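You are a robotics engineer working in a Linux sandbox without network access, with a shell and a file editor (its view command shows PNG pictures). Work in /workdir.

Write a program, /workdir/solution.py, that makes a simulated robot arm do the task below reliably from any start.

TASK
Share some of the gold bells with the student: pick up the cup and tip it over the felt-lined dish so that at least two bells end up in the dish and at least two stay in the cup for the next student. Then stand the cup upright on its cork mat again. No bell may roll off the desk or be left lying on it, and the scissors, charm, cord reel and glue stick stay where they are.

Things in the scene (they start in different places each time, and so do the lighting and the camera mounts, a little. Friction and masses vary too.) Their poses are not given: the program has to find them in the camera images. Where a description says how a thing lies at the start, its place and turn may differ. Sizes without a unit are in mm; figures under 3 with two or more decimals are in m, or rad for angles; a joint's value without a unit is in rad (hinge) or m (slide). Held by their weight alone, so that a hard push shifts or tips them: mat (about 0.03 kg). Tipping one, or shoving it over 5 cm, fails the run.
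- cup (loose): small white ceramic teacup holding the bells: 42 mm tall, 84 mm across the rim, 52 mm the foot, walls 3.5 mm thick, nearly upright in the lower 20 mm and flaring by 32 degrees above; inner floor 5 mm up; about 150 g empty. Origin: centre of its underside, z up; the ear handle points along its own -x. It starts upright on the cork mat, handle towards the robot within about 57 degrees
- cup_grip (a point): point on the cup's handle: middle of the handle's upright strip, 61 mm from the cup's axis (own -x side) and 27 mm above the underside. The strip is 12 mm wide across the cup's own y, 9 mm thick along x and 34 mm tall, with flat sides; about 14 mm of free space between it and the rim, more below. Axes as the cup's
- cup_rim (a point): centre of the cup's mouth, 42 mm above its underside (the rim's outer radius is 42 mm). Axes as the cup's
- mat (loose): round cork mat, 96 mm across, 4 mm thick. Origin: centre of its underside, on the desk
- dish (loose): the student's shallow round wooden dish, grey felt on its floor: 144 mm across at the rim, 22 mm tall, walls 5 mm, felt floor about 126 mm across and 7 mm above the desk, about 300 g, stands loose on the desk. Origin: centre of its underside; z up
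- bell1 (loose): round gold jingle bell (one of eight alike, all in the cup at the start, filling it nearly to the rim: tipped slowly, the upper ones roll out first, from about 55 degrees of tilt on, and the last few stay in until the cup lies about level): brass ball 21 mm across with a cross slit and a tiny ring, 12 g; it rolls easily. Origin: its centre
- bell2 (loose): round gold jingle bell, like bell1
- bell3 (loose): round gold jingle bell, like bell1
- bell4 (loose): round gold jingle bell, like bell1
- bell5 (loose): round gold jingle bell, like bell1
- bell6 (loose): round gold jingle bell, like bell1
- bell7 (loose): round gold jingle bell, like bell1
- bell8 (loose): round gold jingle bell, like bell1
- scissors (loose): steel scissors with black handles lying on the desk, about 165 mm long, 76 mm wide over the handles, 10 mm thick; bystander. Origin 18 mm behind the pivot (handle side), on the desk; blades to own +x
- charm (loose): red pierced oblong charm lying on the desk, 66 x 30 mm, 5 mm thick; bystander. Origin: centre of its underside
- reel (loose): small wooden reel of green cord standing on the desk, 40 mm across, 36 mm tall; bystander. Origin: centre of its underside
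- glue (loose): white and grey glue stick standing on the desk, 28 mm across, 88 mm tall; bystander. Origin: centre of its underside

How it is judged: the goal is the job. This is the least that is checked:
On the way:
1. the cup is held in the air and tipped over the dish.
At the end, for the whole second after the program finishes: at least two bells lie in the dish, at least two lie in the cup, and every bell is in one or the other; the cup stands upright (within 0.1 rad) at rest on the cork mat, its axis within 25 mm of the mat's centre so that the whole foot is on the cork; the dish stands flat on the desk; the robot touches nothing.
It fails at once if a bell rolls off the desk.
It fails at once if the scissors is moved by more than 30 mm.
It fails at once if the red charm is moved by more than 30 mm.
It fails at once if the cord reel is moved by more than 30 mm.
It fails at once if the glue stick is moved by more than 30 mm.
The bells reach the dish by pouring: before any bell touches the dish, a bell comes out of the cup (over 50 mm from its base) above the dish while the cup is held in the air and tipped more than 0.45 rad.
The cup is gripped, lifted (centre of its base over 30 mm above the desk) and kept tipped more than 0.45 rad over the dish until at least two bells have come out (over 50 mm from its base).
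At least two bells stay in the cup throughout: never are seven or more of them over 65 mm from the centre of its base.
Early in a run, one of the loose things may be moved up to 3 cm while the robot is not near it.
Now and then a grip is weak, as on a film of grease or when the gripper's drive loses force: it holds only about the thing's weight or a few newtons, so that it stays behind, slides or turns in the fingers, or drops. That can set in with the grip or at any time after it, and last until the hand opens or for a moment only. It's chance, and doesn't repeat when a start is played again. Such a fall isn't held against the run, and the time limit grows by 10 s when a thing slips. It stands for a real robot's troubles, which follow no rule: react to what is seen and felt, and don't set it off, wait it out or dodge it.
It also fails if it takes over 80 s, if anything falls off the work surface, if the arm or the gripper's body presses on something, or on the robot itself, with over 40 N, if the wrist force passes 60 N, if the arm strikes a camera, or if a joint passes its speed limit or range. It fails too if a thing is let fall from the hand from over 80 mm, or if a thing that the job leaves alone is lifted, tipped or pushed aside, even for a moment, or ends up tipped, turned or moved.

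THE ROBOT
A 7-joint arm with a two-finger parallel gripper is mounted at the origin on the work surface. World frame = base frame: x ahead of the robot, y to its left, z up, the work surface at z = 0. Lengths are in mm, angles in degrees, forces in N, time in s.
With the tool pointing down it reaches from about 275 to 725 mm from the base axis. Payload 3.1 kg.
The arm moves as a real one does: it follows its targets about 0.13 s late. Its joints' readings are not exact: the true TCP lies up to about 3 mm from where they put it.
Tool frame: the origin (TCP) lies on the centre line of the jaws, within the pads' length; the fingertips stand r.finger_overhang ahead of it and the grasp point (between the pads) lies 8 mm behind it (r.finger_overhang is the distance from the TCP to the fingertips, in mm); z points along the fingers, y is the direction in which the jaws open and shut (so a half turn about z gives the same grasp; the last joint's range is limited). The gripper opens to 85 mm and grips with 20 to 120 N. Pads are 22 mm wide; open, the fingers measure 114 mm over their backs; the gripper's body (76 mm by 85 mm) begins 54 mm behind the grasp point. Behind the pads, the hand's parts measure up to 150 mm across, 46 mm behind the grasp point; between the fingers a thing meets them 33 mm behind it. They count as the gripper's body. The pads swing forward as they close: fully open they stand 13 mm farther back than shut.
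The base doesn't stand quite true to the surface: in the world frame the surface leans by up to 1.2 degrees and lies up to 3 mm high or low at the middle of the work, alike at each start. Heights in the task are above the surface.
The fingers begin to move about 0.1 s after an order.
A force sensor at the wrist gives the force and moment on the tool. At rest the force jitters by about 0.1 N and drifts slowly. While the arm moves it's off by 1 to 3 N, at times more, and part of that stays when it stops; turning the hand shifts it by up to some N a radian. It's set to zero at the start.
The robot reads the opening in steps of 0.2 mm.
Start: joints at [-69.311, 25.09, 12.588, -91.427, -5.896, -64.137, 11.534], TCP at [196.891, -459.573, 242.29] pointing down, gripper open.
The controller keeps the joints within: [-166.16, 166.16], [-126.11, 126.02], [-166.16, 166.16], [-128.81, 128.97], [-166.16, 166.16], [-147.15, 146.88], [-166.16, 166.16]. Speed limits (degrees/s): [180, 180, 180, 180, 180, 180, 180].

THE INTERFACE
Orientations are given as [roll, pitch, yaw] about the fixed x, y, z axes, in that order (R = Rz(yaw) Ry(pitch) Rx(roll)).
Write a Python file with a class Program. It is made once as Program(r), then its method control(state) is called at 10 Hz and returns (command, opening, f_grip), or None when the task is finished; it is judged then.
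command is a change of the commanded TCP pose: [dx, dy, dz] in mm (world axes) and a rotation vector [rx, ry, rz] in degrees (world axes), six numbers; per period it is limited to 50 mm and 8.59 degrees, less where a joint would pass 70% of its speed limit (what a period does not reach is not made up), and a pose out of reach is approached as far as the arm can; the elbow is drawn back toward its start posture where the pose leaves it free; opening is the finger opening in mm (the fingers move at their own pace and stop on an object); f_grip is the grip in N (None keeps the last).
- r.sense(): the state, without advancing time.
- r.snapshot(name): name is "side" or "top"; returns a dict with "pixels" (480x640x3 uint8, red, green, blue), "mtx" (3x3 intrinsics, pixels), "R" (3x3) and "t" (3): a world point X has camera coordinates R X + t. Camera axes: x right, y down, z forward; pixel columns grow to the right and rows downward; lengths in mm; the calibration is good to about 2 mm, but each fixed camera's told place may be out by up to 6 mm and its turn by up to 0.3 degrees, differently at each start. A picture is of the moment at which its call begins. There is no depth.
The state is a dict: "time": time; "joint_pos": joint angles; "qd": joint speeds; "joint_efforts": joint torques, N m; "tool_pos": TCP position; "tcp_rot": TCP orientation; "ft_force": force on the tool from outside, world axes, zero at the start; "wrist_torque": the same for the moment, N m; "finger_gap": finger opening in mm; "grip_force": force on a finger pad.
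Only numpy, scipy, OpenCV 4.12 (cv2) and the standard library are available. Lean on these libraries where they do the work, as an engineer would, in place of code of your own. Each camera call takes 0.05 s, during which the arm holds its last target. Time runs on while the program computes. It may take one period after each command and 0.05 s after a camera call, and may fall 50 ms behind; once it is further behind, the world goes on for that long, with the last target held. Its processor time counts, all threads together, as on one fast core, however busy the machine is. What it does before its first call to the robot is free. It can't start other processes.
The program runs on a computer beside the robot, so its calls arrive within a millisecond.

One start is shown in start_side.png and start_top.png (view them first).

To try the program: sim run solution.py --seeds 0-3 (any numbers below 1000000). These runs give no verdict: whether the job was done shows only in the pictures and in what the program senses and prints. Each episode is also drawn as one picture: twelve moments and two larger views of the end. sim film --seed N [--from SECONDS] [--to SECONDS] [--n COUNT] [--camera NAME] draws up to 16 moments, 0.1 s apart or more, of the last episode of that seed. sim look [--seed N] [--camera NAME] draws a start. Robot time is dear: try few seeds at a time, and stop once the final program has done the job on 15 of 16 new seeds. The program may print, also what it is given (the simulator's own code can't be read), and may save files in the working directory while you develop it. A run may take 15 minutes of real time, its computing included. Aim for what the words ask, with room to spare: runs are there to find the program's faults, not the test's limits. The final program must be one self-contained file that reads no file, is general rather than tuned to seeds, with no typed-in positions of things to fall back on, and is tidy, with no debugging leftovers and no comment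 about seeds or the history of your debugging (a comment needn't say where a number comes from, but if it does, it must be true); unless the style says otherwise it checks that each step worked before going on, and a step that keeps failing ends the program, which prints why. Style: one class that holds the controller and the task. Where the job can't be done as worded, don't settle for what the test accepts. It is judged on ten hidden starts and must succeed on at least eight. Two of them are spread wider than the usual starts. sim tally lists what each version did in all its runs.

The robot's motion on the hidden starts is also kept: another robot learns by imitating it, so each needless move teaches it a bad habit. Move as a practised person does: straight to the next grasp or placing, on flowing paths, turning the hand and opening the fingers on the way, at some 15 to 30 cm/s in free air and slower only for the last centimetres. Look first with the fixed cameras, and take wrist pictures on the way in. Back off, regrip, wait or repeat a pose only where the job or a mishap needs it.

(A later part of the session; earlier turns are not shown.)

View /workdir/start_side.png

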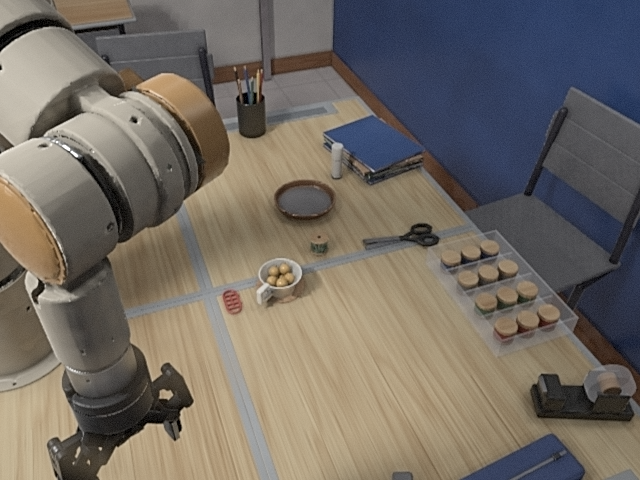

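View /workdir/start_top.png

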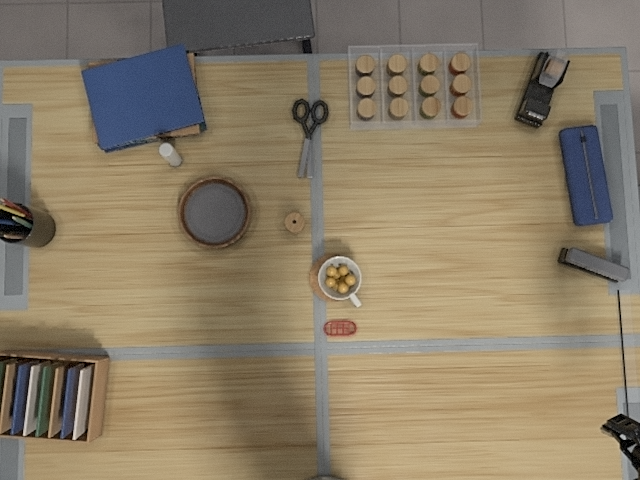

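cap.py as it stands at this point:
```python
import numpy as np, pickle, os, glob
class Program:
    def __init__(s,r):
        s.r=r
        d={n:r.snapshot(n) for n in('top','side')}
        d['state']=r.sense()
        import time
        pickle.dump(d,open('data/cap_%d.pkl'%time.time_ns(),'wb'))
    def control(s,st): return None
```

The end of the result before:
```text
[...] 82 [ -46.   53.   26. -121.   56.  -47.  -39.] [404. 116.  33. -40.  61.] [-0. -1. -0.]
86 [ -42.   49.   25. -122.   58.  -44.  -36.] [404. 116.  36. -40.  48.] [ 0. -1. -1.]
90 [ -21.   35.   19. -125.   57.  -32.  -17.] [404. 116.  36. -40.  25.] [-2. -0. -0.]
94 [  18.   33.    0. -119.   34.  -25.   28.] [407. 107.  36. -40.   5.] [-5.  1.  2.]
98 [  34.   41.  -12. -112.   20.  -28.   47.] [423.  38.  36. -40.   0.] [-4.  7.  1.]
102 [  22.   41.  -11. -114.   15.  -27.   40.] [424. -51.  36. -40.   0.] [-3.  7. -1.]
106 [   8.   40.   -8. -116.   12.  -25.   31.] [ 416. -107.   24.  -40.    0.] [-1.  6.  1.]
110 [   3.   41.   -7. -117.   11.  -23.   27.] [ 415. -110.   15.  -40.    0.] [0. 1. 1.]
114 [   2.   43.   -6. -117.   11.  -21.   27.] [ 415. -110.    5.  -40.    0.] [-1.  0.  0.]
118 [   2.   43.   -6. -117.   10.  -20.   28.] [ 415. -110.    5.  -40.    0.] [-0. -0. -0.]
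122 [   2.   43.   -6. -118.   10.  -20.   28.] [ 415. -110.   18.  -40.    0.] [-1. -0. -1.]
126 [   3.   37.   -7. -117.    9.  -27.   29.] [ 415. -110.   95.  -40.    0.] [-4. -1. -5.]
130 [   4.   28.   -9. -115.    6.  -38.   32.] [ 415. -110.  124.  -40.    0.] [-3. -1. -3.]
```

```bash
cd /workdir; mv data/cap_* old/; sim run cap.py --seeds 100-139 >/dev/null; cat > t14.py <<'E'
from solution import *
import pickle,glob,time
np.set_printoptions(precision=0,suppress=True,linewidth=200,legacy='1.25')
class R:
    def __init__(s,d):s.d=d
    def snapshot(s,n):return s.d[n]
    def sense(s):return s.d['state']
class P(Program):
    sc=None
    def peak(s,*a):
        o=Program.peak(*a);s.sc.append(round(o[1],2));return o
ims=[]
for f in sorted(glob.glob('data/cap_*')):
    p=P(R(pickle.load(open(f,'rb'))));p.sc=[]
    try:p.survey()
    except RuntimeError as e: print(e)
    print(p.cup,round(p.cup[3]-p.bearing(p.cup)),p.bias['top']-p.bias['side'],p.mat-p.cup[:2],p.dish,p.reel,p.glue,p.sc)
    v=p.plan_view(p.shoot('top'),WORK_CENTRE,WORK_HALF,30,2.4).clip(0,255).astype(np.uint8)[...,::-1].copy()
    px=lambda x:tuple(np.round(((x-WORK_CENTRE+WORK_HALF)/2.4)[::-1]).astype(int).tolist())
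    for x,r in((p.cup[:2],21),(p.dish,33),(p.reel,12),(p.glue,12)):
        if x is not None:cv2.circle(v,px(x),r,(0,0,255))
    cv2.line(v,px(p.hand_place(p.cup[:2],p.cup[3])),px(p.cup[:2]-90*p.along(p.cup[3])),(255,0,0));ims.append(v[::-1,::-1])
cv2.imwrite('pics/f.png',np.vstack([np.hstack(ims[5*i:5*i+5]) for i in range(8)]))
E
python3 t14.py
```

View /workdir/pics/f.png

```bash
cd /workdir; sed -n 1,330p solution.py
```

```bash
cd /workdir; sed -n '331,$p' solution.py
```

```text
[445. 223.   4.  29.] 2 [ -6. -19.] [8. 7.] [ 520. -111.] [644.  18.] [715. 270.] [0.81, 0.68, 0.23, 0.32, 1.11, 0.43, 0.87]
[574. -74.   4.  10.] 17 [-1. -5.] [10. -8.] [544. 165.] [598.  22.] [697. 312.] [0.78, 0.68, 0.3, 0.43, 1.09, 0.41, 0.87]
[ 499. -163.    4.  -24.] -6 [-8. -1.] [ 2. -1.] [559. 210.] [598.  14.] [703. 219.] [0.87, 0.73, 0.38, 0.39, 1.13, 0.4, 0.87]
[520. 172.   4.  23.] 5 [-3. -1.] [ 10. -14.] [ 664. -210.] [588.  14.] [694. 228.] [0.78, 0.67, 0.42, 0.36, 1.03, 0.43, 0.85]
[611. 136.   4. -58.] -71 [ -9. -15.] [ 4. -7.] [ 478. -135.] [592. -28.] [691. 282.] [0.72, 0.61, 0.19, 0.56, 1.13, 0.43, 0.82]
[526. 173.   4.  42.] 24 [-3. -4.] [-10.   7.] [610. -30.] [744.  96.] [664. 297.] [0.89, 0.76, 0.38, 0.35, 1.18, 0.44, 0.84]
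[490. 270.   4. -30.] -59 [-7.  1.] [-10.   1.] [ 475. -186.] [594. -34.] [706. 339.] [0.73, 0.65, 0.33, 0.44, 1.15, 0.45, 0.78]
[628. -68.   4. -34.] -28 [-3. -5.] [-6. -7.] [547. 222.] [514.  12.] [682. 243.] [0.79, 0.65, 0.23, 0.37, 1.2, 0.4, 0.68]
[ 491. -157.    4.   36.] 54 [ 0. 12.] [-10. -19.] [454. 126.] [622.  20.] [703. 267.] [0.7, 0.65, 0.33, 0.26, 1.19, 0.46, 0.88]
[490. 179.   4. -31.] -51 [ 5. 10.] [-3. -3.] [ 505. -267.] [578.   2.] [745. 198.] [0.85, 0.71, 0.28, 0.36, 1.21, 0.44, 0.86]
[474. -86.   4. -52.] -42 [15. -3.] [3. 1.] [493. 123.] [604. -28.] [685. 258.] [0.86, 0.77, 0.27, 0.25, 1.12, 0.45, 0.89]
[544. 168.   4. -62.] -79 [5. 9.] [ 8. -2.] [ 634. -225.] [554. -12.] [730. 309.] [0.86, 0.74, 0.25, 0.27, 1.15, 0.45, 0.68]
[525. 314.   4.  42.] 11 [  1. -14.] [-2. 11.] [ 571. -183.] [598.  10.] [310. 450.] [0.73, 0.68, 0.28, 0.45, 1.08, 0.45, 0.7]
[488. 116.   4. -32.] -45 [-9. -6.] [-4. -2.] [ 514. -228.] [612. -28.] [709. 279.] [0.77, 0.64, 0.27, 0.51, 1.16, 0.41, 0.84]
[ 454. -264.    4.   -8.] 22 [ 2. -8.] [2. 8.] [667. 141.] [594.   2.] [697. 288.] [0.79, 0.69, 0.44, 0.38, 1.12, 0.42, 0.86]
[ 620. -270.    4.    4.] 28 [7. 9.] [10.  6.] [658. 117.] [550. -14.] [688. 246.] [0.79, 0.74, 0.4, 0.32, 1.17, 0.44, 0.86]
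[519.  51.   4. -48.] -54 [ 5. -7.] [-1. -5.] [ 619. -282.] [386.  86.] [718. 228.] [0.91, 0.78, 0.31, 0.32, 1.15, 0.37, 0.96]
[547. 212.   4.  26.] 5 [ 5. -2.] [ 5. -2.] [ 655. -141.] [582.  30.] [742. 225.] [0.8, 0.69, 0.31, 0.25, 1.05, 0.44, 0.78]
[ 551. -272.    4.   38.] 64 [ 9. -4.] [-11.   8.] [643. 291.] [564.  30.] [736. 231.] [0.66, 0.6, 0.4, 0.43, 1.12, 0.43, 0.79]
[521. 300.   4.  -3.] -33 [4. 2.] [-16.  -4.] [ 601. -348.] [576. -16.] [703. 306.] [0.76, 0.66, 0.29, 0.24, 1.16, 0.46, 0.85]
[660.  87.   4.  -4.] -12 [-11.  -3.] [-8.  7.] [ 610. -225.] [596.  -6.] [667. 270.] [0.77, 0.66, 0.26, 0.26, 1.16, 0.45, 0.87]
[499. 180.   4.  53.] 33 [3. 8.] [ 14. -10.] [ 604. -252.] [616. -38.] [700. 345.] [0.65, 0.57, 0.3, 0.39, 1.07, 0.44, 0.52]
[474. 130.   4.  38.] 23 [ 9. -5.] [-13.   6.] [ 664. -195.] [514.  14.] [727. 225.] [0.83, 0.74, 0.32, 0.26, 1.03, 0.44, 0.89]
[ 621. -148.    4.   39.] 52 [-1. -8.] [-10.  -4.] [568.  99.] [606.  -8.] [685. 255.] [0.76, 0.62, 0.37, 0.29, 1.15, 0.45, 0.83]
[ 454. -127.    4.   74.] 90 [-15.   1.] [1. 3.] [643. 210.] [584. -32.] [727. 312.] [0.86, 0.76, 0.46, 0.39, 1.17, 0.46, 0.46]
[461. 114.   4. -33.] -47 [ 5. -1.] [ 9. -6.] [553. -60.] [682. -24.] [724. 189.] [0.86, 0.71, 0.31, 0.49, 1.04, 0.44, 0.89]
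[522.  40.   4.  27.] 23 [0. 1.] [  8. -18.] [ 520. -144.] [626. -24.] [694. 231.] [0.78, 0.69, 0.24, 0.33, 1.1, 0.46, 0.68]
[449. 172.   4. -59.] -80 [-4.  3.] [  8. -12.] [ 427. -132.] [590.  26.] [730. 270.] [0.78, 0.66, 0.32, 0.61, 1.15, 0.45, 0.82]
[ 365. -264.    4.   42.] 78 [-6. -3.] [ 5. -9.] [670. 231.] [624. -14.] [688. 357.] [0.79, 0.59, 0.41, 0.42, 1.06, 0.46, 0.89]
[ 485. -198.    4.   36.] 58 [ -1. -11.] [14.  4.] [424. 183.] [586.   0.] [694. 237.] [0.68, 0.61, 0.38, 0.46, 1.13, 0.42, 0.89]
[ 510. -223.    4.  -46.] -22 [-1. -7.] [5. 6.] [520.  60.] [ 490. -110.] [685. 249.] [0.83, 0.71, 0.43, 0.4, 1.12, 0.43, 0.69]
[606. 312.   4.  47.] 20 [ 2. -1.] [ -6. -13.] [454. -93.] [608. -14.] [685. 222.] [0.82, 0.73, 0.36, 0.47, 1.14, 0.46, 0.85]
[663. -61.   4. -10.] -5 [-8.  7.] [  9. -11.] [508. 216.] [634.  28.] [694. 273.] [0.72, 0.62, 0.23, 0.38, 1.18, 0.45, 0.85]
[ 629. -151.    4.  -60.] -46 [ 6. -1.] [ 2. -4.] [667.  87.] [558. -28.] [313. 450.] [0.87, 0.73, 0.35, 0.44, 1.12, 0.41, 0.67]
[631. 218.   4. -57.] -76 [ 4. 14.] [-4. -6.] [ 439. -180.] [598. -12.] [706. 300.] [0.74, 0.62, 0.22, 0.31, 1.11, 0.47, 0.76]
[515. 190.   4. -44.] -64 [ -7. -19.] [-4. -9.] [ 478. -213.] [622.  12.] [313. 450.] [0.65, 0.57, 0.28, 0.34, 1.13, 0.44, 0.68]
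[614.  19.   4. -55.] -57 [ 2. -4.] [-9. -2.] [ 502. -270.] [532. -44.] [697. 294.] [0.67, 0.52, 0.27, 0.33, 1.09, 0.46, 0.84]
[474. 196.   4.  41.] 19 [  4. -10.] [  2. -14.] [ 562. -135.] [584. -16.] [706. 246.] [0.76, 0.67, 0.25, 0.29, 1.13, 0.46, 0.6]
[624. 201.   4. -30.] -48 [-7. -3.] [-5. -1.] [ 577. -282.] [614. -24.] [706. 243.] [0.69, 0.6, 0.33, 0.31, 1.07, 0.42, 0.92]
[516. 217.   4. -42.] -65 [-9. -9.] [-6.  8.] [ 553. -171.] [602. -34.] [715. 240.] [0.79, 0.7, 0.18, 0.45, 1.12, 0.42, 0.72]
```

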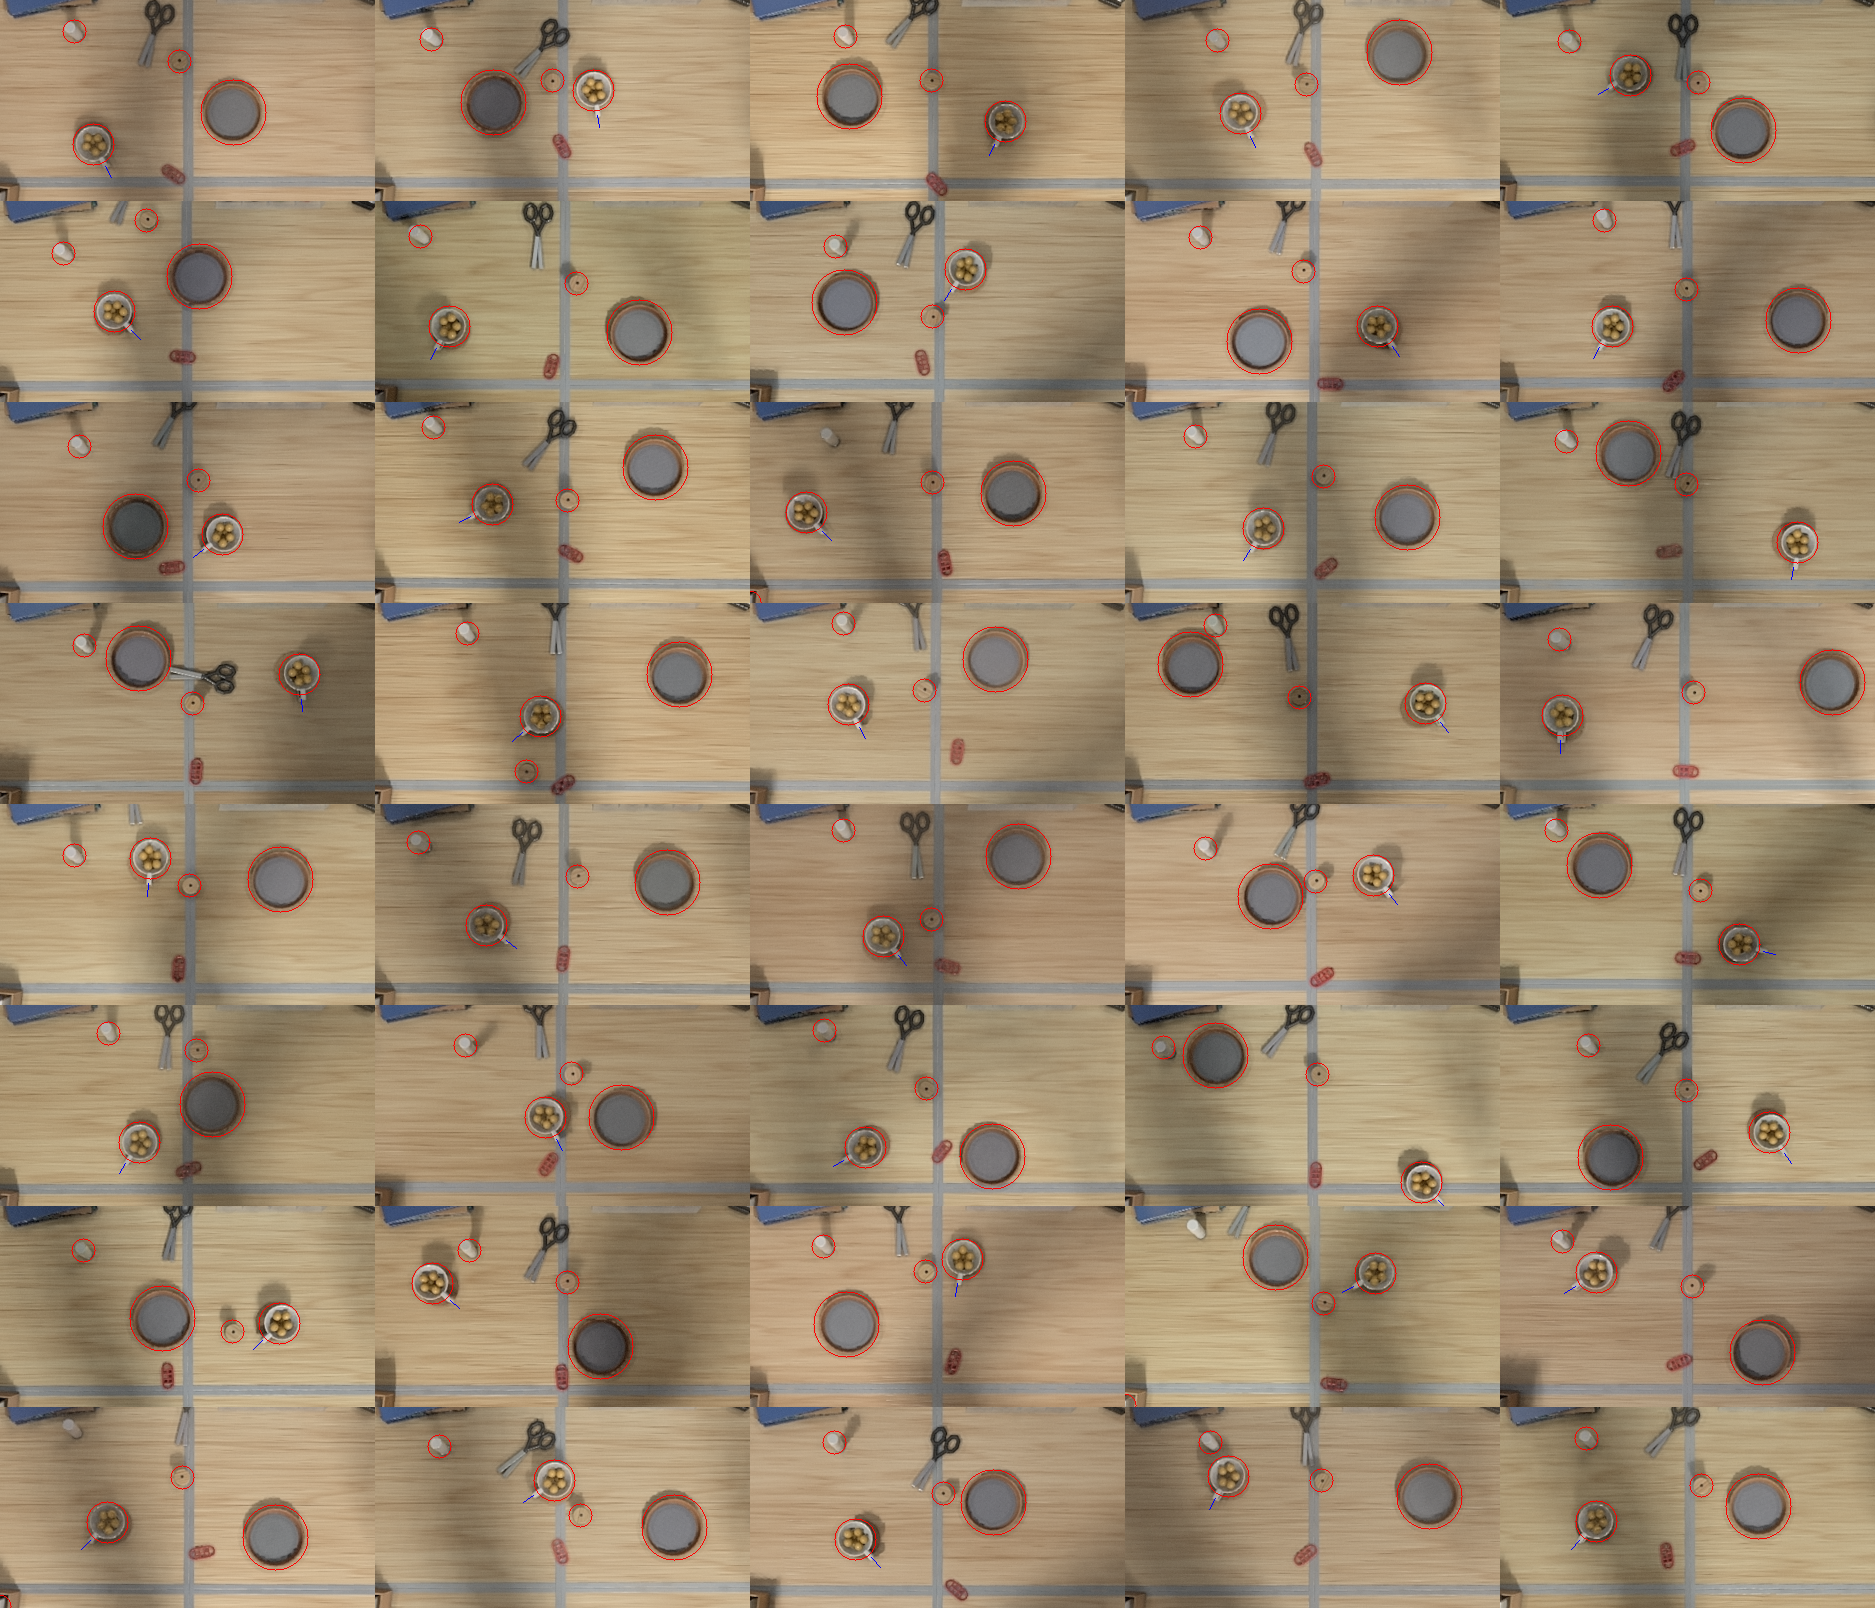

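```text
"""Pour some of the bells from the teacup into the dish and stand the cup back on its mat.

The hand comes straight down and pinches the flat sides of the handle. Every motion is planned
for the cup, as a posture [x, y, clearance above the desk, heading, tilt], and is a sum of
overlapping smooth strokes, so that one move flows into the next. Units: mm, degrees, N, s.
"""
import cv2
import numpy as np
from scipy.ndimage import gaussian_filter1d
from scipy.spatial.transform import Rotation

# The robot and its cell
PERIOD, GRAVITY = 0.1, 9810.0
START_TCP = np.array([196.891, -459.573, 242.29])
TOOL_LENGTH = 349.0                     # wrist centre to TCP
DESK = (-5.55, 0.0095, -0.0072)         # desk height a + b x + c y, measured by touching it
WORK_CENTRE, WORK_HALF = np.array([550.0, 0.0]), np.array([240, 450])   # area searched
CAMERAS = ("top", "side")
CAMERA_TRUST = {"top": np.array([0.55, 0.7]), "side": np.array([0.45, 0.3])}   # along x, y
GOLD_CONTRAST = {"top": 0.16, "side": 0.07}     # yellowness of a bell over that of the felt

# The things
BELLS, BELL_RADIUS = 8, 10.5
MAT_TOP, MAT_RADIUS = 4.0, 48.0
CUP_HEIGHT, RIM_RADIUS, FOOT_RADIUS = 42.0, 42.0, 26.0
CUP_PROFILE = ((0.0, FOOT_RADIUS), (20.0, 28.3), (CUP_HEIGHT, RIM_RADIUS))      # height, radius
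HANDLE_BARS = (((-65.5, -56.5), (10, 44)), ((-65.5, -40), (37, 44)), ((-65.5, -28), (10, 17)))
CUP_WINDOW = 72                         # half size of the cup's template
DISH_TOP, DISH_RADIUS, FELT_TOP, FELT_RADIUS = 22.0, 72.0, 7.0, 60.5
REEL_TOP, REEL_RADIUS, GLUE_TOP, GLUE_RADIUS = 36.0, 20.0, 88.0, 14.0

# The way the job is done
X, Y, Z, HEADING, TILT = range(5)
GRIP = np.array([-60.0, 0.0, 19.0])     # the TCP in the cup's frame
OPENING, FIRM_GRIP, SOFT_GRIP = 42.0, 80.0, 25.0
HANDLE_GAP = (8.5, 14.0)                # finger gap when the handle is held
FREE_SPEED, CARRY_SPEED = 280.0, 230.0
HOVER = 60.0                            # the fingertips pass over the cup
CARRY = 22.0                            # low, so that a slipping cup meets the desk before it spills
OVER_DISH, POUR_CLEARANCE = 36.0, 25.0
LIP_CLEARANCE = 37.0                    # passes over bells that lie in the dish
SPOUT = 60.0                            # bearing of the pouring lip from the cup's own +x
POUR_TILTS = (62.0, 69.0, 73.0)         # the upper bells are out by the first; the rest are retries
WRIST_REACH = 590.0                     # comfortable distance of the wrist from the base axis
INNER_REACH = 390.0                     # any nearer, the upright hand folds the elbow close to its limit
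MAX_ATTEMPTS = 5

# Wrist moments in a firm grip (N m), fitted to recorded carries and pours
FORCE_ERROR_LEVER = 0.031               # per N of force reading
LEAN_MOMENT, SWAY_MOMENT = 1.2, 0.9     # per g of gravity and of acceleration across the tool
CUP_MOMENT = {False: 0.125, True: 0.09}   # of the cup about the jaws, before and after pouring


class Program:
    def __init__(self, r):
        self.r = r
        self.state = r.sense()
        self.wood = {}                  # colour of the desk in each camera
        self.bias = {}                  # correction to what each camera sees
        self.sharpness = {}             # quality of each camera's unobstructed fit to the cup
        self.cup = None                 # x, y, height it stands at, heading
        self.mat = self.dish = self.reel = self.glue = None
        self.side = 1                   # +1: pour over the cup's left lip, -1: over its right
        self.tilts = POUR_TILTS
        self.holding = self.poured = False
        self.at_handle = False          # the open pads are on either side of the handle
        self.tare = np.zeros(2)
        self.surprises = []             # wrist moments that a firm grip does not explain

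        heading = self.state["tcp_rot"][2]
        origin = START_TCP - self.turn(heading).apply(GRIP)
        self.home = np.array([*origin[:2], origin[2] - self.desk(origin), heading, 0.0])
        self.goal = self.home.copy()    # the posture once all strokes are done
        self.strokes = []
        self.clock = self.made_up = 0.0
        self.trail = [self.home] * 2    # the postures and the poses last sent
        self.sent = [self.tool_pose(self.home)] * 3
        self.opening, self.squeeze = OPENING, FIRM_GRIP
        self.steps = self.task()

    # ---------------------------------------------------------------- controller

    def control(self, state):
        self.state = state
        try:
            next(self.steps)
        except StopIteration:
            return None
        except RuntimeError as reason:
            print(f"Stopped at {state['time']:.1f} s: {reason}")
            return None
        self.clock += PERIOD
        self.trail = [self.trail[-1], self.posture()]
        position, rotation = self.tool_pose(self.trail[-1])
        last_position, last_rotation = self.last_target()
        shift, twist = position - last_position, rotation * last_rotation.inv()
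        self.sent = self.sent[1:] + [(position, rotation)]
        return np.r_[shift, twist.as_rotvec(degrees=True)], self.opening, self.squeeze

    def last_target(self):
        """The pose last sent, or the arm's own if it dropped part of a command and has settled elsewhere."""
        position, rotation = self.sent[-1]
        actual = Rotation.from_euler("xyz", self.state["tcp_rot"], degrees=True)
        settled = np.linalg.norm(position - self.sent[0][0]) < 1.5 and self.clock > self.made_up + 0.6
        astray = (np.linalg.norm(self.state["tool_pos"] - position) > 6
                  or np.degrees((actual * rotation.inv()).magnitude()) > 2)
        if settled and astray:
            self.made_up = self.clock
            return self.state["tool_pos"], actual
        return position, rotation

    @staticmethod
    def turn(heading):
        return Rotation.from_euler("z", heading, degrees=True)

    @staticmethod
    def along(heading):
        return np.stack([np.cos(np.radians(heading)), np.sin(np.radians(heading))], -1)

    @staticmethod
    def bearing(xy):
        return np.degrees(np.arctan2(xy[1], xy[0]))

    @staticmethod
    def desk(xy):
        return DESK[0] + DESK[1] * xy[0] + DESK[2] * xy[1]

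    def lip_height(self, tilt):
        """Height of the lip above the lowest point of the tilted cup."""
        return max(0.0, self.along(tilt) @ [CUP_HEIGHT, FOOT_RADIUS - RIM_RADIUS])

    def tool_pose(self, posture):
        """TCP pose for a posture. The cup tilts about its lip, its lowest point keeping its height."""
        spout = np.r_[self.along(self.side * SPOUT), 0.0]
        heading = self.turn(posture[HEADING])
        cup = heading * Rotation.from_rotvec(posture[TILT] * np.cross([0, 0, 1], spout), degrees=True)
        lip = RIM_RADIUS * spout + [0, 0, CUP_HEIGHT]
        lip_place = posture[:3] + heading.apply(RIM_RADIUS * spout)
        lip_place[Z] += self.desk(posture) + self.lip_height(posture[TILT])
        return lip_place + cup.apply(GRIP - lip), cup * Rotation.from_euler("x", 180, degrees=True)

    def stroke(self, duration, delay=0.0, xy=None, z=None, heading=None, tilt=None, via=None):
        """Schedule a smooth move of the given parts of the posture, on top of those under way.

        via: evenly spaced rows of x, y (and clearance) to follow in place of the straight line.
        """
        goal = self.goal.copy()
        for index, value in ((slice(0, 2), xy), (Z, z), (HEADING, heading), (TILT, tilt)):
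            if value is not None:
                goal[index] = value
        path = np.linspace(self.goal, goal, 2 if via is None else len(via))
        if via is not None:
            path[:, :via.shape[1]] = via
        self.goal = path[-1]
        self.strokes.append((self.clock + delay, duration, path - self.goal))

    def posture(self):
        self.strokes = [s for s in self.strokes if self.clock < s[0] + s[1] - 1e-6]
        posture = self.goal.copy()
        for start, duration, path in self.strokes:
            done = self.ease(self.clock - start, duration)
            posture += [np.interp(done, np.linspace(0, 1, len(path)), part) for part in path.T]
        return posture

    @staticmethod
    def ease(time, duration):
        """Share of a stroke done: gathers speed, cruises, and slows down."""
        ramp = min(0.7, duration / 2)
        time = np.clip(time, 0, duration)

        def travelled(t):
            t = max(t, 0.0)
            return t - ramp / 2 if t > ramp else (t - ramp / np.pi * np.sin(np.pi * t / ramp)) / 2

        return (travelled(time) - travelled(time - duration + ramp)) / (duration - ramp)

    @staticmethod
    def travel_time(distance, speed):
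        return 0.7 + distance / speed

    @staticmethod
    def length(points):
        return np.linalg.norm(np.diff(points, axis=0), axis=1).sum()

    def halt(self):
        """Stop one period short of the last target, which the arm has not reached yet."""
        self.goal, self.strokes = self.trail[0], []

    def run(self, seconds=None, press_limit=None):
        """Let the strokes run, for a time or to their end. False if a slip or a contact cut them short."""
        if seconds is None:
            seconds = max((s[0] + s[1] for s in self.strokes), default=self.clock) - self.clock
        free = self.state["ft_force"][2]
        for _ in range(int(np.ceil(seconds / PERIOD - 1e-6))):
            yield
            pressed = press_limit is not None and self.state["ft_force"][2] - free > press_limit
            if pressed or (self.holding and self.slipping()):
                self.halt()
                return False
        return True

    # ---------------------------------------------------------------- touch

    def moment(self):
        """Moment about the tool's x and y, less the part that comes with the sensor's force error."""
        to_tool = Rotation.from_euler("xyz", self.state["tcp_rot"], degrees=True).inv()
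        force, torque = to_tool.apply([self.state["ft_force"], self.state["wrist_torque"]])
        return torque[:2] - 0.031 * np.array([-force[1], force[0]])

    def handle_held(self):
        return HANDLE_GAP[0] < self.state["finger_gap"] < HANDLE_GAP[1]

    def expected_moment(self):
        """What moment() reads in a firm grip, given the tool's lean and its acceleration."""
        (before, _), (now, rotation), (after, _) = self.sent
        down, sway = rotation.inv().apply([[0, 0, -1], (before - 2 * now + after) / PERIOD ** 2 / GRAVITY])
        lean = LEAN_MOMENT * down - SWAY_MOMENT * sway
        return self.tare + [-lean[1], lean[0] - CUP_MOMENT[self.poured] * down[2]]

    def slipping(self):
        """Has the grip gone slack, or has the cup turned in it so that it rests or drags on something?"""
        if not self.handle_held() or self.state["grip_force"] < FIRM_GRIP / 2:
            return True
        tcp = self.state["tool_pos"]
        if tcp[2] - self.desk(tcp) < GRIP[2] + self.cup[Z] + 8:     # not off the ground yet
            self.surprises = []
            return False

        self.surprises.append(self.moment() - self.expected_moment())
        recent = np.vstack([np.zeros((14, 2)), self.surprises])[-14:]
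        drift = 0.6 * np.median(recent[:-5], 0)         # the sensor's zero wanders as the hand turns
        tilt = self.trail[0][TILT]
        sudden, brief, lasting = (np.linalg.norm(np.median(recent[-n:], 0) - drift) - 0.1 * np.sin(np.radians(tilt))
                                  for n in (1, 3, 5))
        if sudden > 0.5 or brief > 0.22 or lasting > 0.14:
            return True

        # Just after the lift, and now and then while the moment is in doubt, ask the side camera.
        lifted = len(self.surprises) == 2
        if tilt < 2 and (lifted or (lasting > 0.09 and len(self.surprises) % 3 == 0)):
            droop = self.droop()
            if droop is not None:
                return droop > 9
        return lifted and recent[-2:, 1].mean() > 0.115

    # ---------------------------------------------------------------- vision

    def shoot(self, name):
        state = self.r.sense()
        shot = dict(self.r.snapshot(name), name=name, state=state)
        shot["eye"] = -shot["R"].T @ shot["t"]
        if name not in self.wood:
            view = self.plan_view(shot, WORK_CENTRE, WORK_HALF, 0, 6)
            self.wood[name] = [float(np.median(c)) for c in self.chroma(view)]
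        return shot

    def look(self, names=CAMERAS):
        """Pictures taken one by one as they are asked for: each holds the arm up a little."""
        return map(self.shoot, names)

    def plan_view(self, shot, centre, half, height, step=1.0):
        """The picture projected on the plane at a height above the desk; rows along x, columns along y."""
        nx, ny = (np.broadcast_to(half, 2) / step).astype(int)
        corner = centre - self.bias.get(shot["name"], 0) - step * np.array([nx, ny])
        grid = np.array([[0, step, corner[0]], [step, 0, corner[1]],
                         [step * DESK[2], step * DESK[1], self.desk(corner) + height]])
        warp = shot["mtx"] @ (shot["R"] @ grid + np.outer(shot["t"], [0, 0, 1]))
        view = cv2.warpPerspective(shot["pixels"], warp, (2 * ny + 1, 2 * nx + 1),
                                   flags=cv2.INTER_LINEAR | cv2.WARP_INVERSE_MAP,
                                   borderMode=cv2.BORDER_REPLICATE)
        return view.astype(np.float32) + 4

    @staticmethod
    def chroma(view):
        red, green, blue = cv2.split(view)
        return 2 * blue / (red + green), red / green

    def tones(self, shot, *window):
        """Plan views of greyness (china and felt 1, desk 0, gold -1) and redness (cork 1, desk 0)."""
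        grey, red = self.chroma(self.plan_view(shot, *window))
        wood = self.wood[shot["name"]]
        return np.clip((grey - wood[0]) / 0.17, -1, 1), np.clip((red - wood[1]) / 0.09, -1, 1)

    @staticmethod
    def ring(inner, outer, step=1.0):
        n = int(outer / step)
        radius = step * np.hypot(*np.mgrid[-n:n + 1, -n:n + 1])
        return ((radius >= inner) & (radius <= outer)).astype(np.uint8)

    def ring_mean(self, image, inner, outer, step=1.0):
        kernel = self.ring(inner, outer, step)
        return cv2.filter2D(image, -1, kernel / kernel.sum())

    @staticmethod
    def peak(score, centre, step=1.0):
        index = np.unravel_index(score.argmax(), score.shape)
        return centre + step * (np.array(index) - np.array(score.shape) // 2), float(score[index])

    @staticmethod
    def edges(image):
        return cv2.GaussianBlur(image, (0, 0), 1) - cv2.GaussianBlur(image, (0, 0), 4)

    def outline_score(self, image, mask):
        """How well the mask's outline fits a plan view at each shift (1: a perfect edge all round)."""
        outline = self.edges(mask)
        return cv2.matchTemplate(image, outline, cv2.TM_CCORR) / np.vdot(outline, mask)

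    def circle(self, height, radius):
        return np.c_[radius * self.along(np.arange(0, 360, 9)), np.full(40, height)]

    def silhouette(self, shot, parts, origin, half, height):
        """Plan view mask of convex parts that stand at origin (x, y, height above the desk)."""
        eye = shot["eye"] - origin - [0, 0, self.desk(origin)]
        mask = np.zeros((2 * half + 1, 2 * half + 1), np.uint8)
        for part in parts:
            flat = eye + (part - eye) * (height - origin[2] - eye[2]) / (part[:, 2:] - eye[2])
            hull = cv2.convexHull(np.round((flat[:, 1::-1] + half) * 16).astype(np.int32))
            cv2.fillConvexPoly(mask, hull, 1, shift=4)
        return mask.astype(np.float32)

    def cup_mask(self, shot, origin, heading=None):
        rings = [self.circle(*level) for level in CUP_PROFILE]
        parts = [np.vstack(rings[:2]), np.vstack(rings[1:])]
        if heading is not None:
            turn = self.turn(heading)
            parts += [turn.apply([(x, y, z) for x in xs for y in (-6, 6) for z in zs]) for xs, zs in HANDLE_BARS]
        return self.silhouette(shot, parts, origin, CUP_WINDOW, origin[2] + CUP_HEIGHT)

    def hand_mask(self, shot, origin, half):
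        """Plan view mask, at the height of the cup's rim, of what the hand and wrist hide."""
```

```text
        state = shot["state"]
        fingers = state["finger_gap"] / 2 + 16

        def slab(x, y, z):
            return [(i * x, j * y, z) for i in (-1, 1) for j in (-1, 1)]

        parts = [slab(12, fingers, 11) + slab(12, fingers, -30),
                 slab(14, fingers, -25) + slab(20, 66, -65) + slab(20, 45, -105),
                 np.vstack([self.circle(-70, 42), self.circle(-TOOL_LENGTH, 42)]),
                 np.vstack([self.circle(60 - TOOL_LENGTH, 90), self.circle(-60 - TOOL_LENGTH, 90)])]
        tool = Rotation.from_euler("xyz", state["tcp_rot"], degrees=True)
        tcp = state["tool_pos"] - origin - [0, 0, self.desk(origin)]
        return self.silhouette(shot, [tcp + tool.apply(part) for part in parts], origin, half, origin[2] + CUP_HEIGHT)

    def china(self, shot, origin, span=0):
        grey = self.tones(shot, origin[:2], CUP_WINDOW + span, origin[2] + CUP_HEIGHT)[0]
        return np.maximum(grey, 0) * (1 - self.hand_mask(shot, origin, CUP_WINDOW + span))

    def spot_cup(self, top):
        """Rough place of the cup: a white ring with gold inside and desk outside."""
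        grey = self.tones(top, WORK_CENTRE, WORK_HALF, MAT_TOP + CUP_HEIGHT, 3)[0]
        ring = self.ring_mean(grey, 32, 41, 3)
        rest = np.maximum(self.ring_mean(grey, 0, 20, 3), self.ring_mean(grey, 46, 55, 3))
        xy, score = self.peak(ring - np.maximum(rest, 0), WORK_CENTRE, 3)
        if score < 0.45:
            raise RuntimeError("no upright cup is in sight")
        return xy

    def fit_cup(self, shot, origin, span):
        return self.peak(self.outline_score(self.china(shot, origin, span), self.cup_mask(shot, origin)), origin[:2])

    def fit_heading(self, shots, origin, guess, spread):
        views = [(shot, self.edges(self.china(shot, origin))) for shot in shots]

        def best(headings):
            return max(headings, key=lambda h: sum(np.vdot(v, self.cup_mask(s, origin, h)) for s, v in views))

        return best(best(guess + np.arange(-spread, spread + 1, 6)) + np.arange(-4, 5))

    def find_mat(self, shots, near):
        """The cork's edge, as far as the cup and the arm leave it in sight."""
        half, span = 58, 55
        radius = np.hypot(*np.mgrid[-half:half + 1, -half:half + 1]) - MAT_RADIUS
        edge = (np.clip(-radius / 2, -1, 1) * (np.abs(radius) < 7)).astype(np.float32)
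        score = 0
        for shot in shots:
            grey, red = self.tones(shot, near, half + span, MAT_TOP)
            score = score + cv2.matchTemplate((red - 0.4) * (grey < 0.3), edge / np.abs(edge).sum(), cv2.TM_CCORR)
        return self.peak(score, near)

    def spot_dish(self, top):
        """Rough place of the dish: a grey disc in a wooden ring."""
        grey = self.tones(top, WORK_CENTRE, WORK_HALF, FELT_TOP, 3)[0]
        felt = np.minimum(self.ring_mean(grey, 48, 61, 3), self.ring_mean(grey, 0, 48, 3))
        xy, score = self.peak(felt - np.maximum(self.ring_mean(grey, 65, 76, 3), -0.3), WORK_CENTRE, 3)
        if score < 0.7:
            raise RuntimeError("the dish is not in sight")
        return xy

    def fit_dish(self, shot, span):
        """Place of the dish from the felt's edge and the wooden rim's, and the quality of the fit."""
        origin, half = np.r_[self.dish, 0], 96
        felt, mouth, rim = (self.silhouette(shot, [self.circle(*level)], origin, half, FELT_TOP) for level in (
            (FELT_TOP, FELT_RADIUS), (DISH_TOP, DISH_RADIUS - 5), (DISH_TOP, DISH_RADIUS + 1)))
        grey, red = self.tones(shot, self.dish, half + span, FELT_TOP)
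        score = self.outline_score(np.maximum(grey, 0), felt * mouth) + self.outline_score(np.maximum(red, 0), rim)
        return self.peak(score / 2, self.dish)

    def find_reel(self, shots, near, half):
        """A dark hole in a plain cap, seen at the reel's height by both cameras."""
        holes = []
        for shot in shots:
            light = np.log(self.plan_view(shot, near, half, REEL_TOP, 2)[..., 0])
            cap = self.ring_mean(light, 8, 15, 2)
            blotches = np.sqrt(np.maximum(self.ring_mean(light ** 2, 8, 15, 2) - cap ** 2, 0))
            holes.append(np.maximum(np.minimum(cap - self.ring_mean(light, 0, 3, 2), 0.5) - 2 * blotches, 0))
        xy, score = self.peak(np.sqrt(holes[0] * cv2.dilate(holes[1], self.ring(0, 22, 2))), near, 2)
        return xy if score > 0.28 else None

    def find_glue(self, shots, near, half):
        """A small pale blob on the bare desk, which the side camera sees standing up."""
        top, side = shots
        grey = self.tones(top, near, half, 50, 3)[0]
        light = cv2.GaussianBlur(np.log(self.plan_view(top, near, half, 50, 3)[..., 2]), (0, 0), 1.5)
        brighter = np.clip((light - self.ring_mean(light, 27, 39, 3)) / 0.1 + 0.5, 0, 1)
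        pale = self.ring_mean(np.maximum(grey, 0) * brighter, 0, 13, 3)
        bare = self.ring_mean((np.abs(grey) < 0.4).astype(np.float32), 27, 42, 3)
        column = np.min([self.tones(side, near, half, z, 3)[0] for z in (20, 45, 70)], 0)
        standing = np.clip(2 * cv2.dilate(self.ring_mean(column, 0, 8, 3), self.ring(0, 15, 3)), 0.5, 1)
        xy, score = self.peak((pale - cv2.dilate(pale, self.ring(36, 39, 3))) * bare * standing, near, 3)
        return xy if score > 0.3 else None

    def count_poured(self):
        """Number of bells in the dish, or None if the arm hides part of it from both cameras."""
        for shot in self.look():
            centre, quality = self.fit_dish(shot, 40)
            rim = self.tones(shot, centre, 71, DISH_TOP)[0][self.ring(68, 71) > 0]
            if quality < 0.25 or np.mean(rim > 0.6) > 0.05:
                continue
            red, green, blue = cv2.split(self.plan_view(shot, centre, 62, FELT_TOP + BELL_RADIUS))
            yellow = cv2.GaussianBlur(np.log(green * green / (red * blue)), (0, 0), 1.5)[self.ring(0, 62) > 0]
            area = np.sum(yellow > np.median(yellow) + GOLD_CONTRAST[shot["name"]])
            sight = shot["eye"] - [*centre, 0]
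            return round(area * sight[2] / np.linalg.norm(sight) / (np.pi * (BELL_RADIUS + 0.8) ** 2))
        return None

    def survey(self):
        """Find everything, and let the cup set the two cameras in agreement."""
        shots = list(self.look())
        rough = np.r_[self.spot_cup(shots[0]), MAT_TOP]
        fits = {shot["name"]: self.fit_cup(shot, rough, 25) for shot in shots}
        xy = sum(CAMERA_TRUST[name] * fit[0] for name, fit in fits.items())
        self.bias = {name: xy - fit[0] for name, fit in fits.items()}
        self.sharpness = {name: max(fit[1], 0.25) for name, fit in fits.items()}
        origin = np.r_[xy, MAT_TOP]
        self.cup = np.r_[origin, self.fit_heading(shots, origin, self.bearing(xy), 108)]
        self.mat = self.find_mat(shots, xy)[0]
        self.dish = self.spot_dish(shots[0])
        self.reel = self.find_reel(shots, WORK_CENTRE, WORK_HALF)
        self.glue = self.find_glue(shots, WORK_CENTRE, WORK_HALF)

    def sight_cup(self, shot, origin):
        """Place of an upright cup near origin, or None if this camera does not show it well."""
        xy, quality = self.fit_cup(shot, origin, 40)
        found = np.r_[xy, origin[2]]
        mask = self.cup_mask(shot, found)
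        outline = self.edges(mask) * mask
        in_sight = 1 - np.vdot(outline, self.hand_mask(shot, found, CUP_WINDOW)) / outline.sum()
        return xy if in_sight > 0.55 and quality > 0.6 * in_sight * self.sharpness[shot["name"]] else None

    def update_cup(self, spread):
        """Follow the standing cup if it has moved, and turned by up to spread. False if it is not in sight."""
        for shot in self.look(("side", "top")):
            xy = self.sight_cup(shot, self.cup[:3])
            if xy is not None:
                if np.linalg.norm(xy - self.cup[:2]) > 4:
                    origin = np.r_[xy, self.cup[Z]]
                    self.cup = np.r_[origin, self.fit_heading([shot], origin, self.cup[HEADING], spread)]
                return True
        return False

    def droop(self):
        """How far below its place in the upright hand the side camera sees the cup; None if it cannot tell."""
        if self.in_dish(self.trail[0], margin=30):
            return None
        side = self.shoot("side")
        tcp, heading = side["state"]["tool_pos"], side["state"]["tcp_rot"][2]
        origin = tcp - self.turn(heading).apply(GRIP) - [0, 0, self.desk(tcp)]
        xy = self.sight_cup(side, origin)
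        if xy is None:
            return None
        sight = side["eye"] - origin
        return (xy - origin[:2]) @ sight[:2] * sight[2] / (sight[:2] @ sight[:2])

    def update_dish(self, shots, span=40):
        """Follow the dish if it has moved. False if it is not in sight."""
        for shot in shots:
            xy, quality = self.fit_dish(shot, span)
            if quality > 0.24:
                self.dish = xy
                return True
        return False

    def update_mat(self, shots):
        xy, quality = self.find_mat(shots, self.mat)
        if quality > 0.35:
            self.mat = xy

    def update_bystanders(self, shots):
        if self.reel is not None and (reel := self.find_reel(shots, self.reel, 64)) is not None:
            self.reel = reel
        if self.glue is not None and (glue := self.find_glue(shots, self.glue, 84)) is not None:
            self.glue = glue

    # ---------------------------------------------------------------- planning

    def hand_place(self, xy, heading):
        return xy + GRIP[0] * self.along(heading)

    def cramp(self, xy, heading):
        """How far the upright hand comes inside its comfortable reach, at worst."""
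        return max(0.0, INNER_REACH - np.linalg.norm(self.hand_place(xy, heading), axis=-1).min())

    def arcs(self, xy, heading):
        """Paths from the current goal to a place, straight and bowed: (bow, points, headings)."""
        share = np.linspace(0, 1, 61)
        chord = xy - self.goal[:2]
        across = np.outer(np.sin(np.pi * share), self.along(self.bearing(chord) + 90))
        headings = self.goal[HEADING] + share * (heading - self.goal[HEADING])
        for bow in np.linspace(-0.25, 0.25, 21) * np.linalg.norm(chord):
            yield abs(bow), self.goal[:2] + np.outer(share, chord) + bow * across, headings

    def clearance_needed(self, xy, heading):
        """Height at which the upright cup and the hand clear what stands near each given place."""
        hand = self.hand_place(xy, heading)
        need = np.full(len(xy), CARRY if self.reel is not None else REEL_TOP + 12)
        for place, radius, height, cup_room, hand_room in (
                (self.dish, DISH_RADIUS, OVER_DISH, 38, 30),
                (self.reel, REEL_RADIUS, REEL_TOP + 12, 52, 42),
                (self.glue, GLUE_RADIUS, GLUE_TOP + 12, 60, 75)):
            if place is not None:
                near = ((np.linalg.norm(xy - place, axis=1) < radius + cup_room)
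                        | (np.linalg.norm(hand - place, axis=1) < radius + hand_room))
                need[near] = np.maximum(need[near], height)
        return need

    def route(self, xy, heading):
        """The gentlest arc to a place that keeps the cup low: rows of x, y, clearance."""
        options = []
        for bow, points, headings in self.arcs(xy, heading):
            need = self.clearance_needed(points, headings)
            apart = np.linalg.norm(points[:, None] - points, axis=2)
            heights = np.max(need - 0.4 * np.maximum(apart - 8, 0), axis=1)
            reach = np.linalg.norm(points, axis=1)
            strain = self.cramp(points, headings) + max(0, reach.max() - max(690, reach[0], reach[-1]))
            options.append((heights.mean() + 0.1 * bow + strain, np.c_[points, heights]))
        points = min(options, key=lambda option: option[0])[1]
        points[:, Z] = gaussian_filter1d(points[:, Z], 2, mode="nearest")
        return points

    def pouring_place(self):
        """Place and heading that put the lip over the dish's middle, with the arm at ease and in the clear."""
        options = []
        for direction in self.bearing(self.dish) + self.side * np.arange(60, 131, 5):
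            heading = direction - self.side * SPOUT
            places = self.dish - np.outer(RIM_RADIUS + np.array([5, -10]), self.along(direction))
            need = self.clearance_needed(places, heading)
            xy = places[np.argmin(need)]
            position, rotation = self.tool_pose(np.r_[xy, POUR_CLEARANCE, heading, POUR_TILTS[0]])
            *hand, wrist = position - np.outer([40, 80, 120, 160, TOOL_LENGTH], rotation.apply([0, 0, 1]))
            cost = abs(np.hypot(*wrist[:2]) - WRIST_REACH) + 3 * self.cramp(xy, heading) + 4 * need.min()
            if self.glue is not None:
                gap = min(np.linalg.norm(point - [*self.glue, min(point[2], GLUE_TOP)]) for point in hand)
                cost += 10 * max(0, GLUE_RADIUS + 70 - gap)
            options.append((cost, xy, heading))
        return min(options, key=lambda option: option[0])[1:]

    def sweep(self, xy, z, heading):
        """Schedule a move of the empty hand, bowed just enough to keep off the base; returns its duration."""
        points = min(self.arcs(xy, heading), key=lambda arc: 0.1 * arc[0] + self.cramp(*arc[1:]))[1]
        duration = max(self.travel_time(self.length(points), FREE_SPEED),
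                       self.travel_time(abs(heading - self.goal[HEADING]), 90))
        self.stroke(duration, via=points, z=z, heading=heading)
        return duration

    def carry(self, xy, heading, delay):
        """Schedule the rise to carrying height and the trip to a place; returns the time to arrival."""
        points = self.route(xy, heading)
        rise = points[0, Z] - self.goal[Z]
        self.stroke(0.4 + abs(rise) / 100, z=points[0, Z])
        delay = max(delay, 0.1 + rise / 100)
        duration = max(self.travel_time(self.length(points), CARRY_SPEED),
                       self.travel_time(abs(heading - self.goal[HEADING]), 70))
        self.stroke(duration, delay, via=points, heading=heading)
        return delay + duration

    def in_dish(self, xy, margin=0.0):
        return np.linalg.norm(xy[:2] - self.dish) < DISH_RADIUS + margin

    def resting_place(self):
        """The nearest place where a cup that can only be dragged may stand flat: x, y, height."""
        xy, heading = self.goal[:2], self.goal[HEADING]
        if self.in_dish(xy + FOOT_RADIUS / 2 * self.along(heading)):
            return np.r_[self.dish + 19 * self.along(heading), FELT_TOP]
        places = xy + np.mgrid[-90:91:6, -90:91:6].reshape(2, -1).T
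        from_mat = np.linalg.norm(places - self.mat, axis=1)
        flat = (from_mat < 14) | (from_mat > MAT_RADIUS + FOOT_RADIUS + 6)
        need = self.clearance_needed(places, heading)
        best = np.argmin(np.linalg.norm(places - xy, axis=1) + 200 * (~flat | (need > need.min())))
        return np.r_[places[best], MAT_TOP if from_mat[best] < MAT_RADIUS else 0.0]

    # ---------------------------------------------------------------- the task

    def reach(self):
        """Bring the open hand down around the handle, checking the cup's place on the way in."""
        self.opening = OPENING
        hover = self.cup[Z] + HOVER
        if self.goal[Z] < hover:
            self.stroke(0.7, z=hover)
            yield from self.run(0.5)
        duration = self.sweep(self.cup[:2], hover, self.cup[HEADING])
        yield from self.run(duration - 0.8)
        if not self.in_dish(self.cup):
            self.update_cup(spread=18)
        moved = np.linalg.norm(self.cup[:2] - self.goal[:2]) > 0.5
        self.stroke(0.8, xy=self.cup[:2], heading=self.cup[HEADING])
        self.stroke(0.9, 0.6 if moved else 0.5, z=self.cup[Z])
        yield from self.run(0.7)
        return (yield from self.run(press_limit=8))

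    def pinch(self):
        """Close on the handle, and meanwhile see whether anything has been moved."""
        readings = [self.moment()]
        yield
        self.opening, self.squeeze = 0.0, FIRM_GRIP
        readings.append(self.moment())
        yield
        self.tare = np.median([*readings, self.moment()], 0)
        shots = list(self.look())
        self.update_dish(shots)
        self.update_bystanders(shots)
        for _ in range(8):
            yield
            if self.state["grip_force"] > 0.8 * FIRM_GRIP:
                self.holding = self.handle_held()
                break
        return self.holding

    def release(self):
        self.holding = False
        self.opening = OPENING
        yield from self.run(0.3)

    def pour(self, tilt):
        """Carry the cup to the dish and tip it, slowly while the bells are leaving."""
        self.side = -1 if self.dish[1] > 0 else 1
        arrival = self.clock + self.carry(*self.pouring_place(), delay=0.3)
        if not (yield from self.run(arrival - 1.3 - self.clock)):
            return False
        expected = self.dish
        self.update_dish(self.look())
        self.stroke(1.1, xy=self.goal[:2] + self.dish - expected)
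        if not (yield from self.run(arrival - 0.4 - self.clock)):
            return False
        self.stroke(1.5, tilt=38)
        self.stroke(1.1, 0.5, z=POUR_CLEARANCE)
        self.stroke(self.travel_time(tilt - 38, 14), 0.8, z=LIP_CLEARANCE - self.lip_height(tilt), tilt=tilt)
        firm = yield from self.run()
        self.poured = self.goal[TILT] > tilt - 4
        return firm

    def bring_back(self):
        """Right the cup and carry it to just above the mat."""
        self.update_mat(self.look())
        righting = 1.8 if self.goal[TILT] else 0.0
        if righting:
            self.stroke(righting, tilt=0)
        arrival = self.carry(self.mat, self.standing_heading(), delay=max(righting - 0.7, 0.3))
        return (yield from self.run(arrival - 0.3))

    def standing_heading(self):
        """The least turn that leaves the fingers room to open at the mat."""
        headings = self.goal[HEADING] + np.array([0, 15, -15, 30, -30, 45, -45])
        return headings[np.argmin(self.clearance_needed(np.tile(self.mat, (len(headings), 1)), headings))]

    def lower(self, height, speed):
        """Lower the cup until it stands, and let go."""
        self.holding = False
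        self.stroke(self.travel_time(abs(self.goal[Z] - height), speed), z=height + 0.6)
        yield from self.run(press_limit=8)
        yield from self.run(0.1)
        self.cup = np.r_[self.goal[:2], height, self.goal[HEADING]]
        yield from self.release()

    def withdraw(self):
        """Rise off the handle, and high enough to leave the cup in the side camera's sight."""
        self.stroke(1.1, z=self.cup[Z] + 2 * HOVER)
        yield from self.run()

    def recover(self):
        """After a slip, stand the cup nearby and open. True if the pads are ready around the handle."""
        self.holding = False
        yield from self.run(0.3)
        dish_known = not self.in_dish(self.goal, margin=110) or self.update_dish(self.look(), span=120)
        if not self.handle_held():
            yield from self.search(stand_back=not dish_known)
            return False
        place = self.resting_place() if dish_known else np.r_[self.goal[:2], 0.0]
        duration = max(self.travel_time(np.linalg.norm(place[:2] - self.goal[:2]), 120),
                       self.travel_time(self.goal[TILT], 60))
        self.stroke(duration, xy=place[:2], tilt=0)
        yield from self.run(duration - 0.6)
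        self.squeeze = SOFT_GRIP        # lets the cup turn back as it settles
        yield from self.lower(place[Z], speed=40)
        if not dish_known:
            yield from self.search(stand_back=True)
            return False
        seen = None if self.in_dish(self.cup) else self.sight_cup(self.shoot("side"), self.cup[:3])
        if seen is not None:
            ahead = self.along(self.cup[HEADING])
            slide = np.clip((seen - self.cup[:2]) @ ahead, -15, 15)
            self.cup[:2] += slide * ahead * (abs(slide) > 4)
        if np.linalg.norm(self.cup[:3] - self.goal[:3]) > 2:
            self.stroke(0.5, xy=self.cup[:2], z=self.cup[Z])
            yield from self.run()
        return True

    def search(self, stand_back=False):
        """Find the cup again: where it last stood or, with the arm out of the cameras' way, anywhere."""
        yield from self.release()
        self.stroke(self.travel_time(self.goal[TILT], 60), tilt=0)
        yield from self.withdraw()
        if not stand_back and not self.in_dish(self.cup) and self.update_cup(spread=42):
            return
        self.sweep(self.home[:2], self.home[Z], self.home[HEADING])
        yield from self.run()
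        shots = list(self.look())
        if not self.update_dish(shots, span=180):
            raise RuntimeError("the dish is no longer in sight")
        if self.in_dish(self.cup):      # it does not stand out against the felt, so trust where it was put
            self.cup[Z] = FELT_TOP
            return
        xy = self.fit_cup(shots[0], np.r_[self.spot_cup(shots[0]), MAT_TOP], 10)[0]
        origin = np.r_[xy, MAT_TOP if np.linalg.norm(xy - self.mat) < MAT_RADIUS else 0.0]
        self.cup = np.r_[origin, self.fit_heading(shots, origin, self.bearing(xy), 108)]

    def pick_up(self):
        """Grip the handle; if that fails, get ready for another try."""
        if (self.at_handle or (yield from self.reach())) and (yield from self.pinch()):
            return True
        self.at_handle = self.handle_held()
        yield from self.release() if self.at_handle else self.search()
        return False

    def put_down(self):
        """Stand the cup on its mat and withdraw. True if it is then seen near the mat's middle."""
        yield from self.lower(MAT_TOP, speed=120)
        yield from self.withdraw()
        if not self.update_cup(spread=0):
            yield from self.search(stand_back=True)
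        return np.linalg.norm(self.cup[:2] - self.mat) < 17

    def share(self):
        """One attempt at what is left of the job. Returns what went wrong, or None when it is done."""
        if not (self.holding or (yield from self.pick_up())):
            return "the handle could not be gripped"

        if not ((self.poured or (yield from self.pour(self.tilts[0]))) and (yield from self.bring_back())):
            self.at_handle = yield from self.recover()
            return "the cup slipped in the grip"

        count = self.count_poured()
        if count is None or count >= 2:
            self.at_handle = False
            if not (yield from self.put_down()):
                return "the cup did not come to stand in the middle of its mat"
            if count is None:
                count = self.count_poured()
        if count is None:
            print("The cup is back on its mat. The dish was hidden, so its bells were not counted.")
        elif count < 2:
            self.tilts, self.poured = self.tilts[1:] or self.tilts, False
            return "fewer than two bells came out"
        elif count > BELLS - 2:
            raise RuntimeError(f"about {count} bells are in the dish, which leaves too few in the cup")
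        else:
            print(f"Done: about {count} bells are in the dish and the cup is back on its mat.")
        return None

    def task(self):
        self.survey()
        for _ in range(MAX_ATTEMPTS):
            trouble = yield from self.share()
            if trouble is None:
                return
            print(f"{self.state['time']:.1f} s: {trouble}")
        raise RuntimeError(f"giving up after {MAX_ATTEMPTS} attempts: {trouble}")
```

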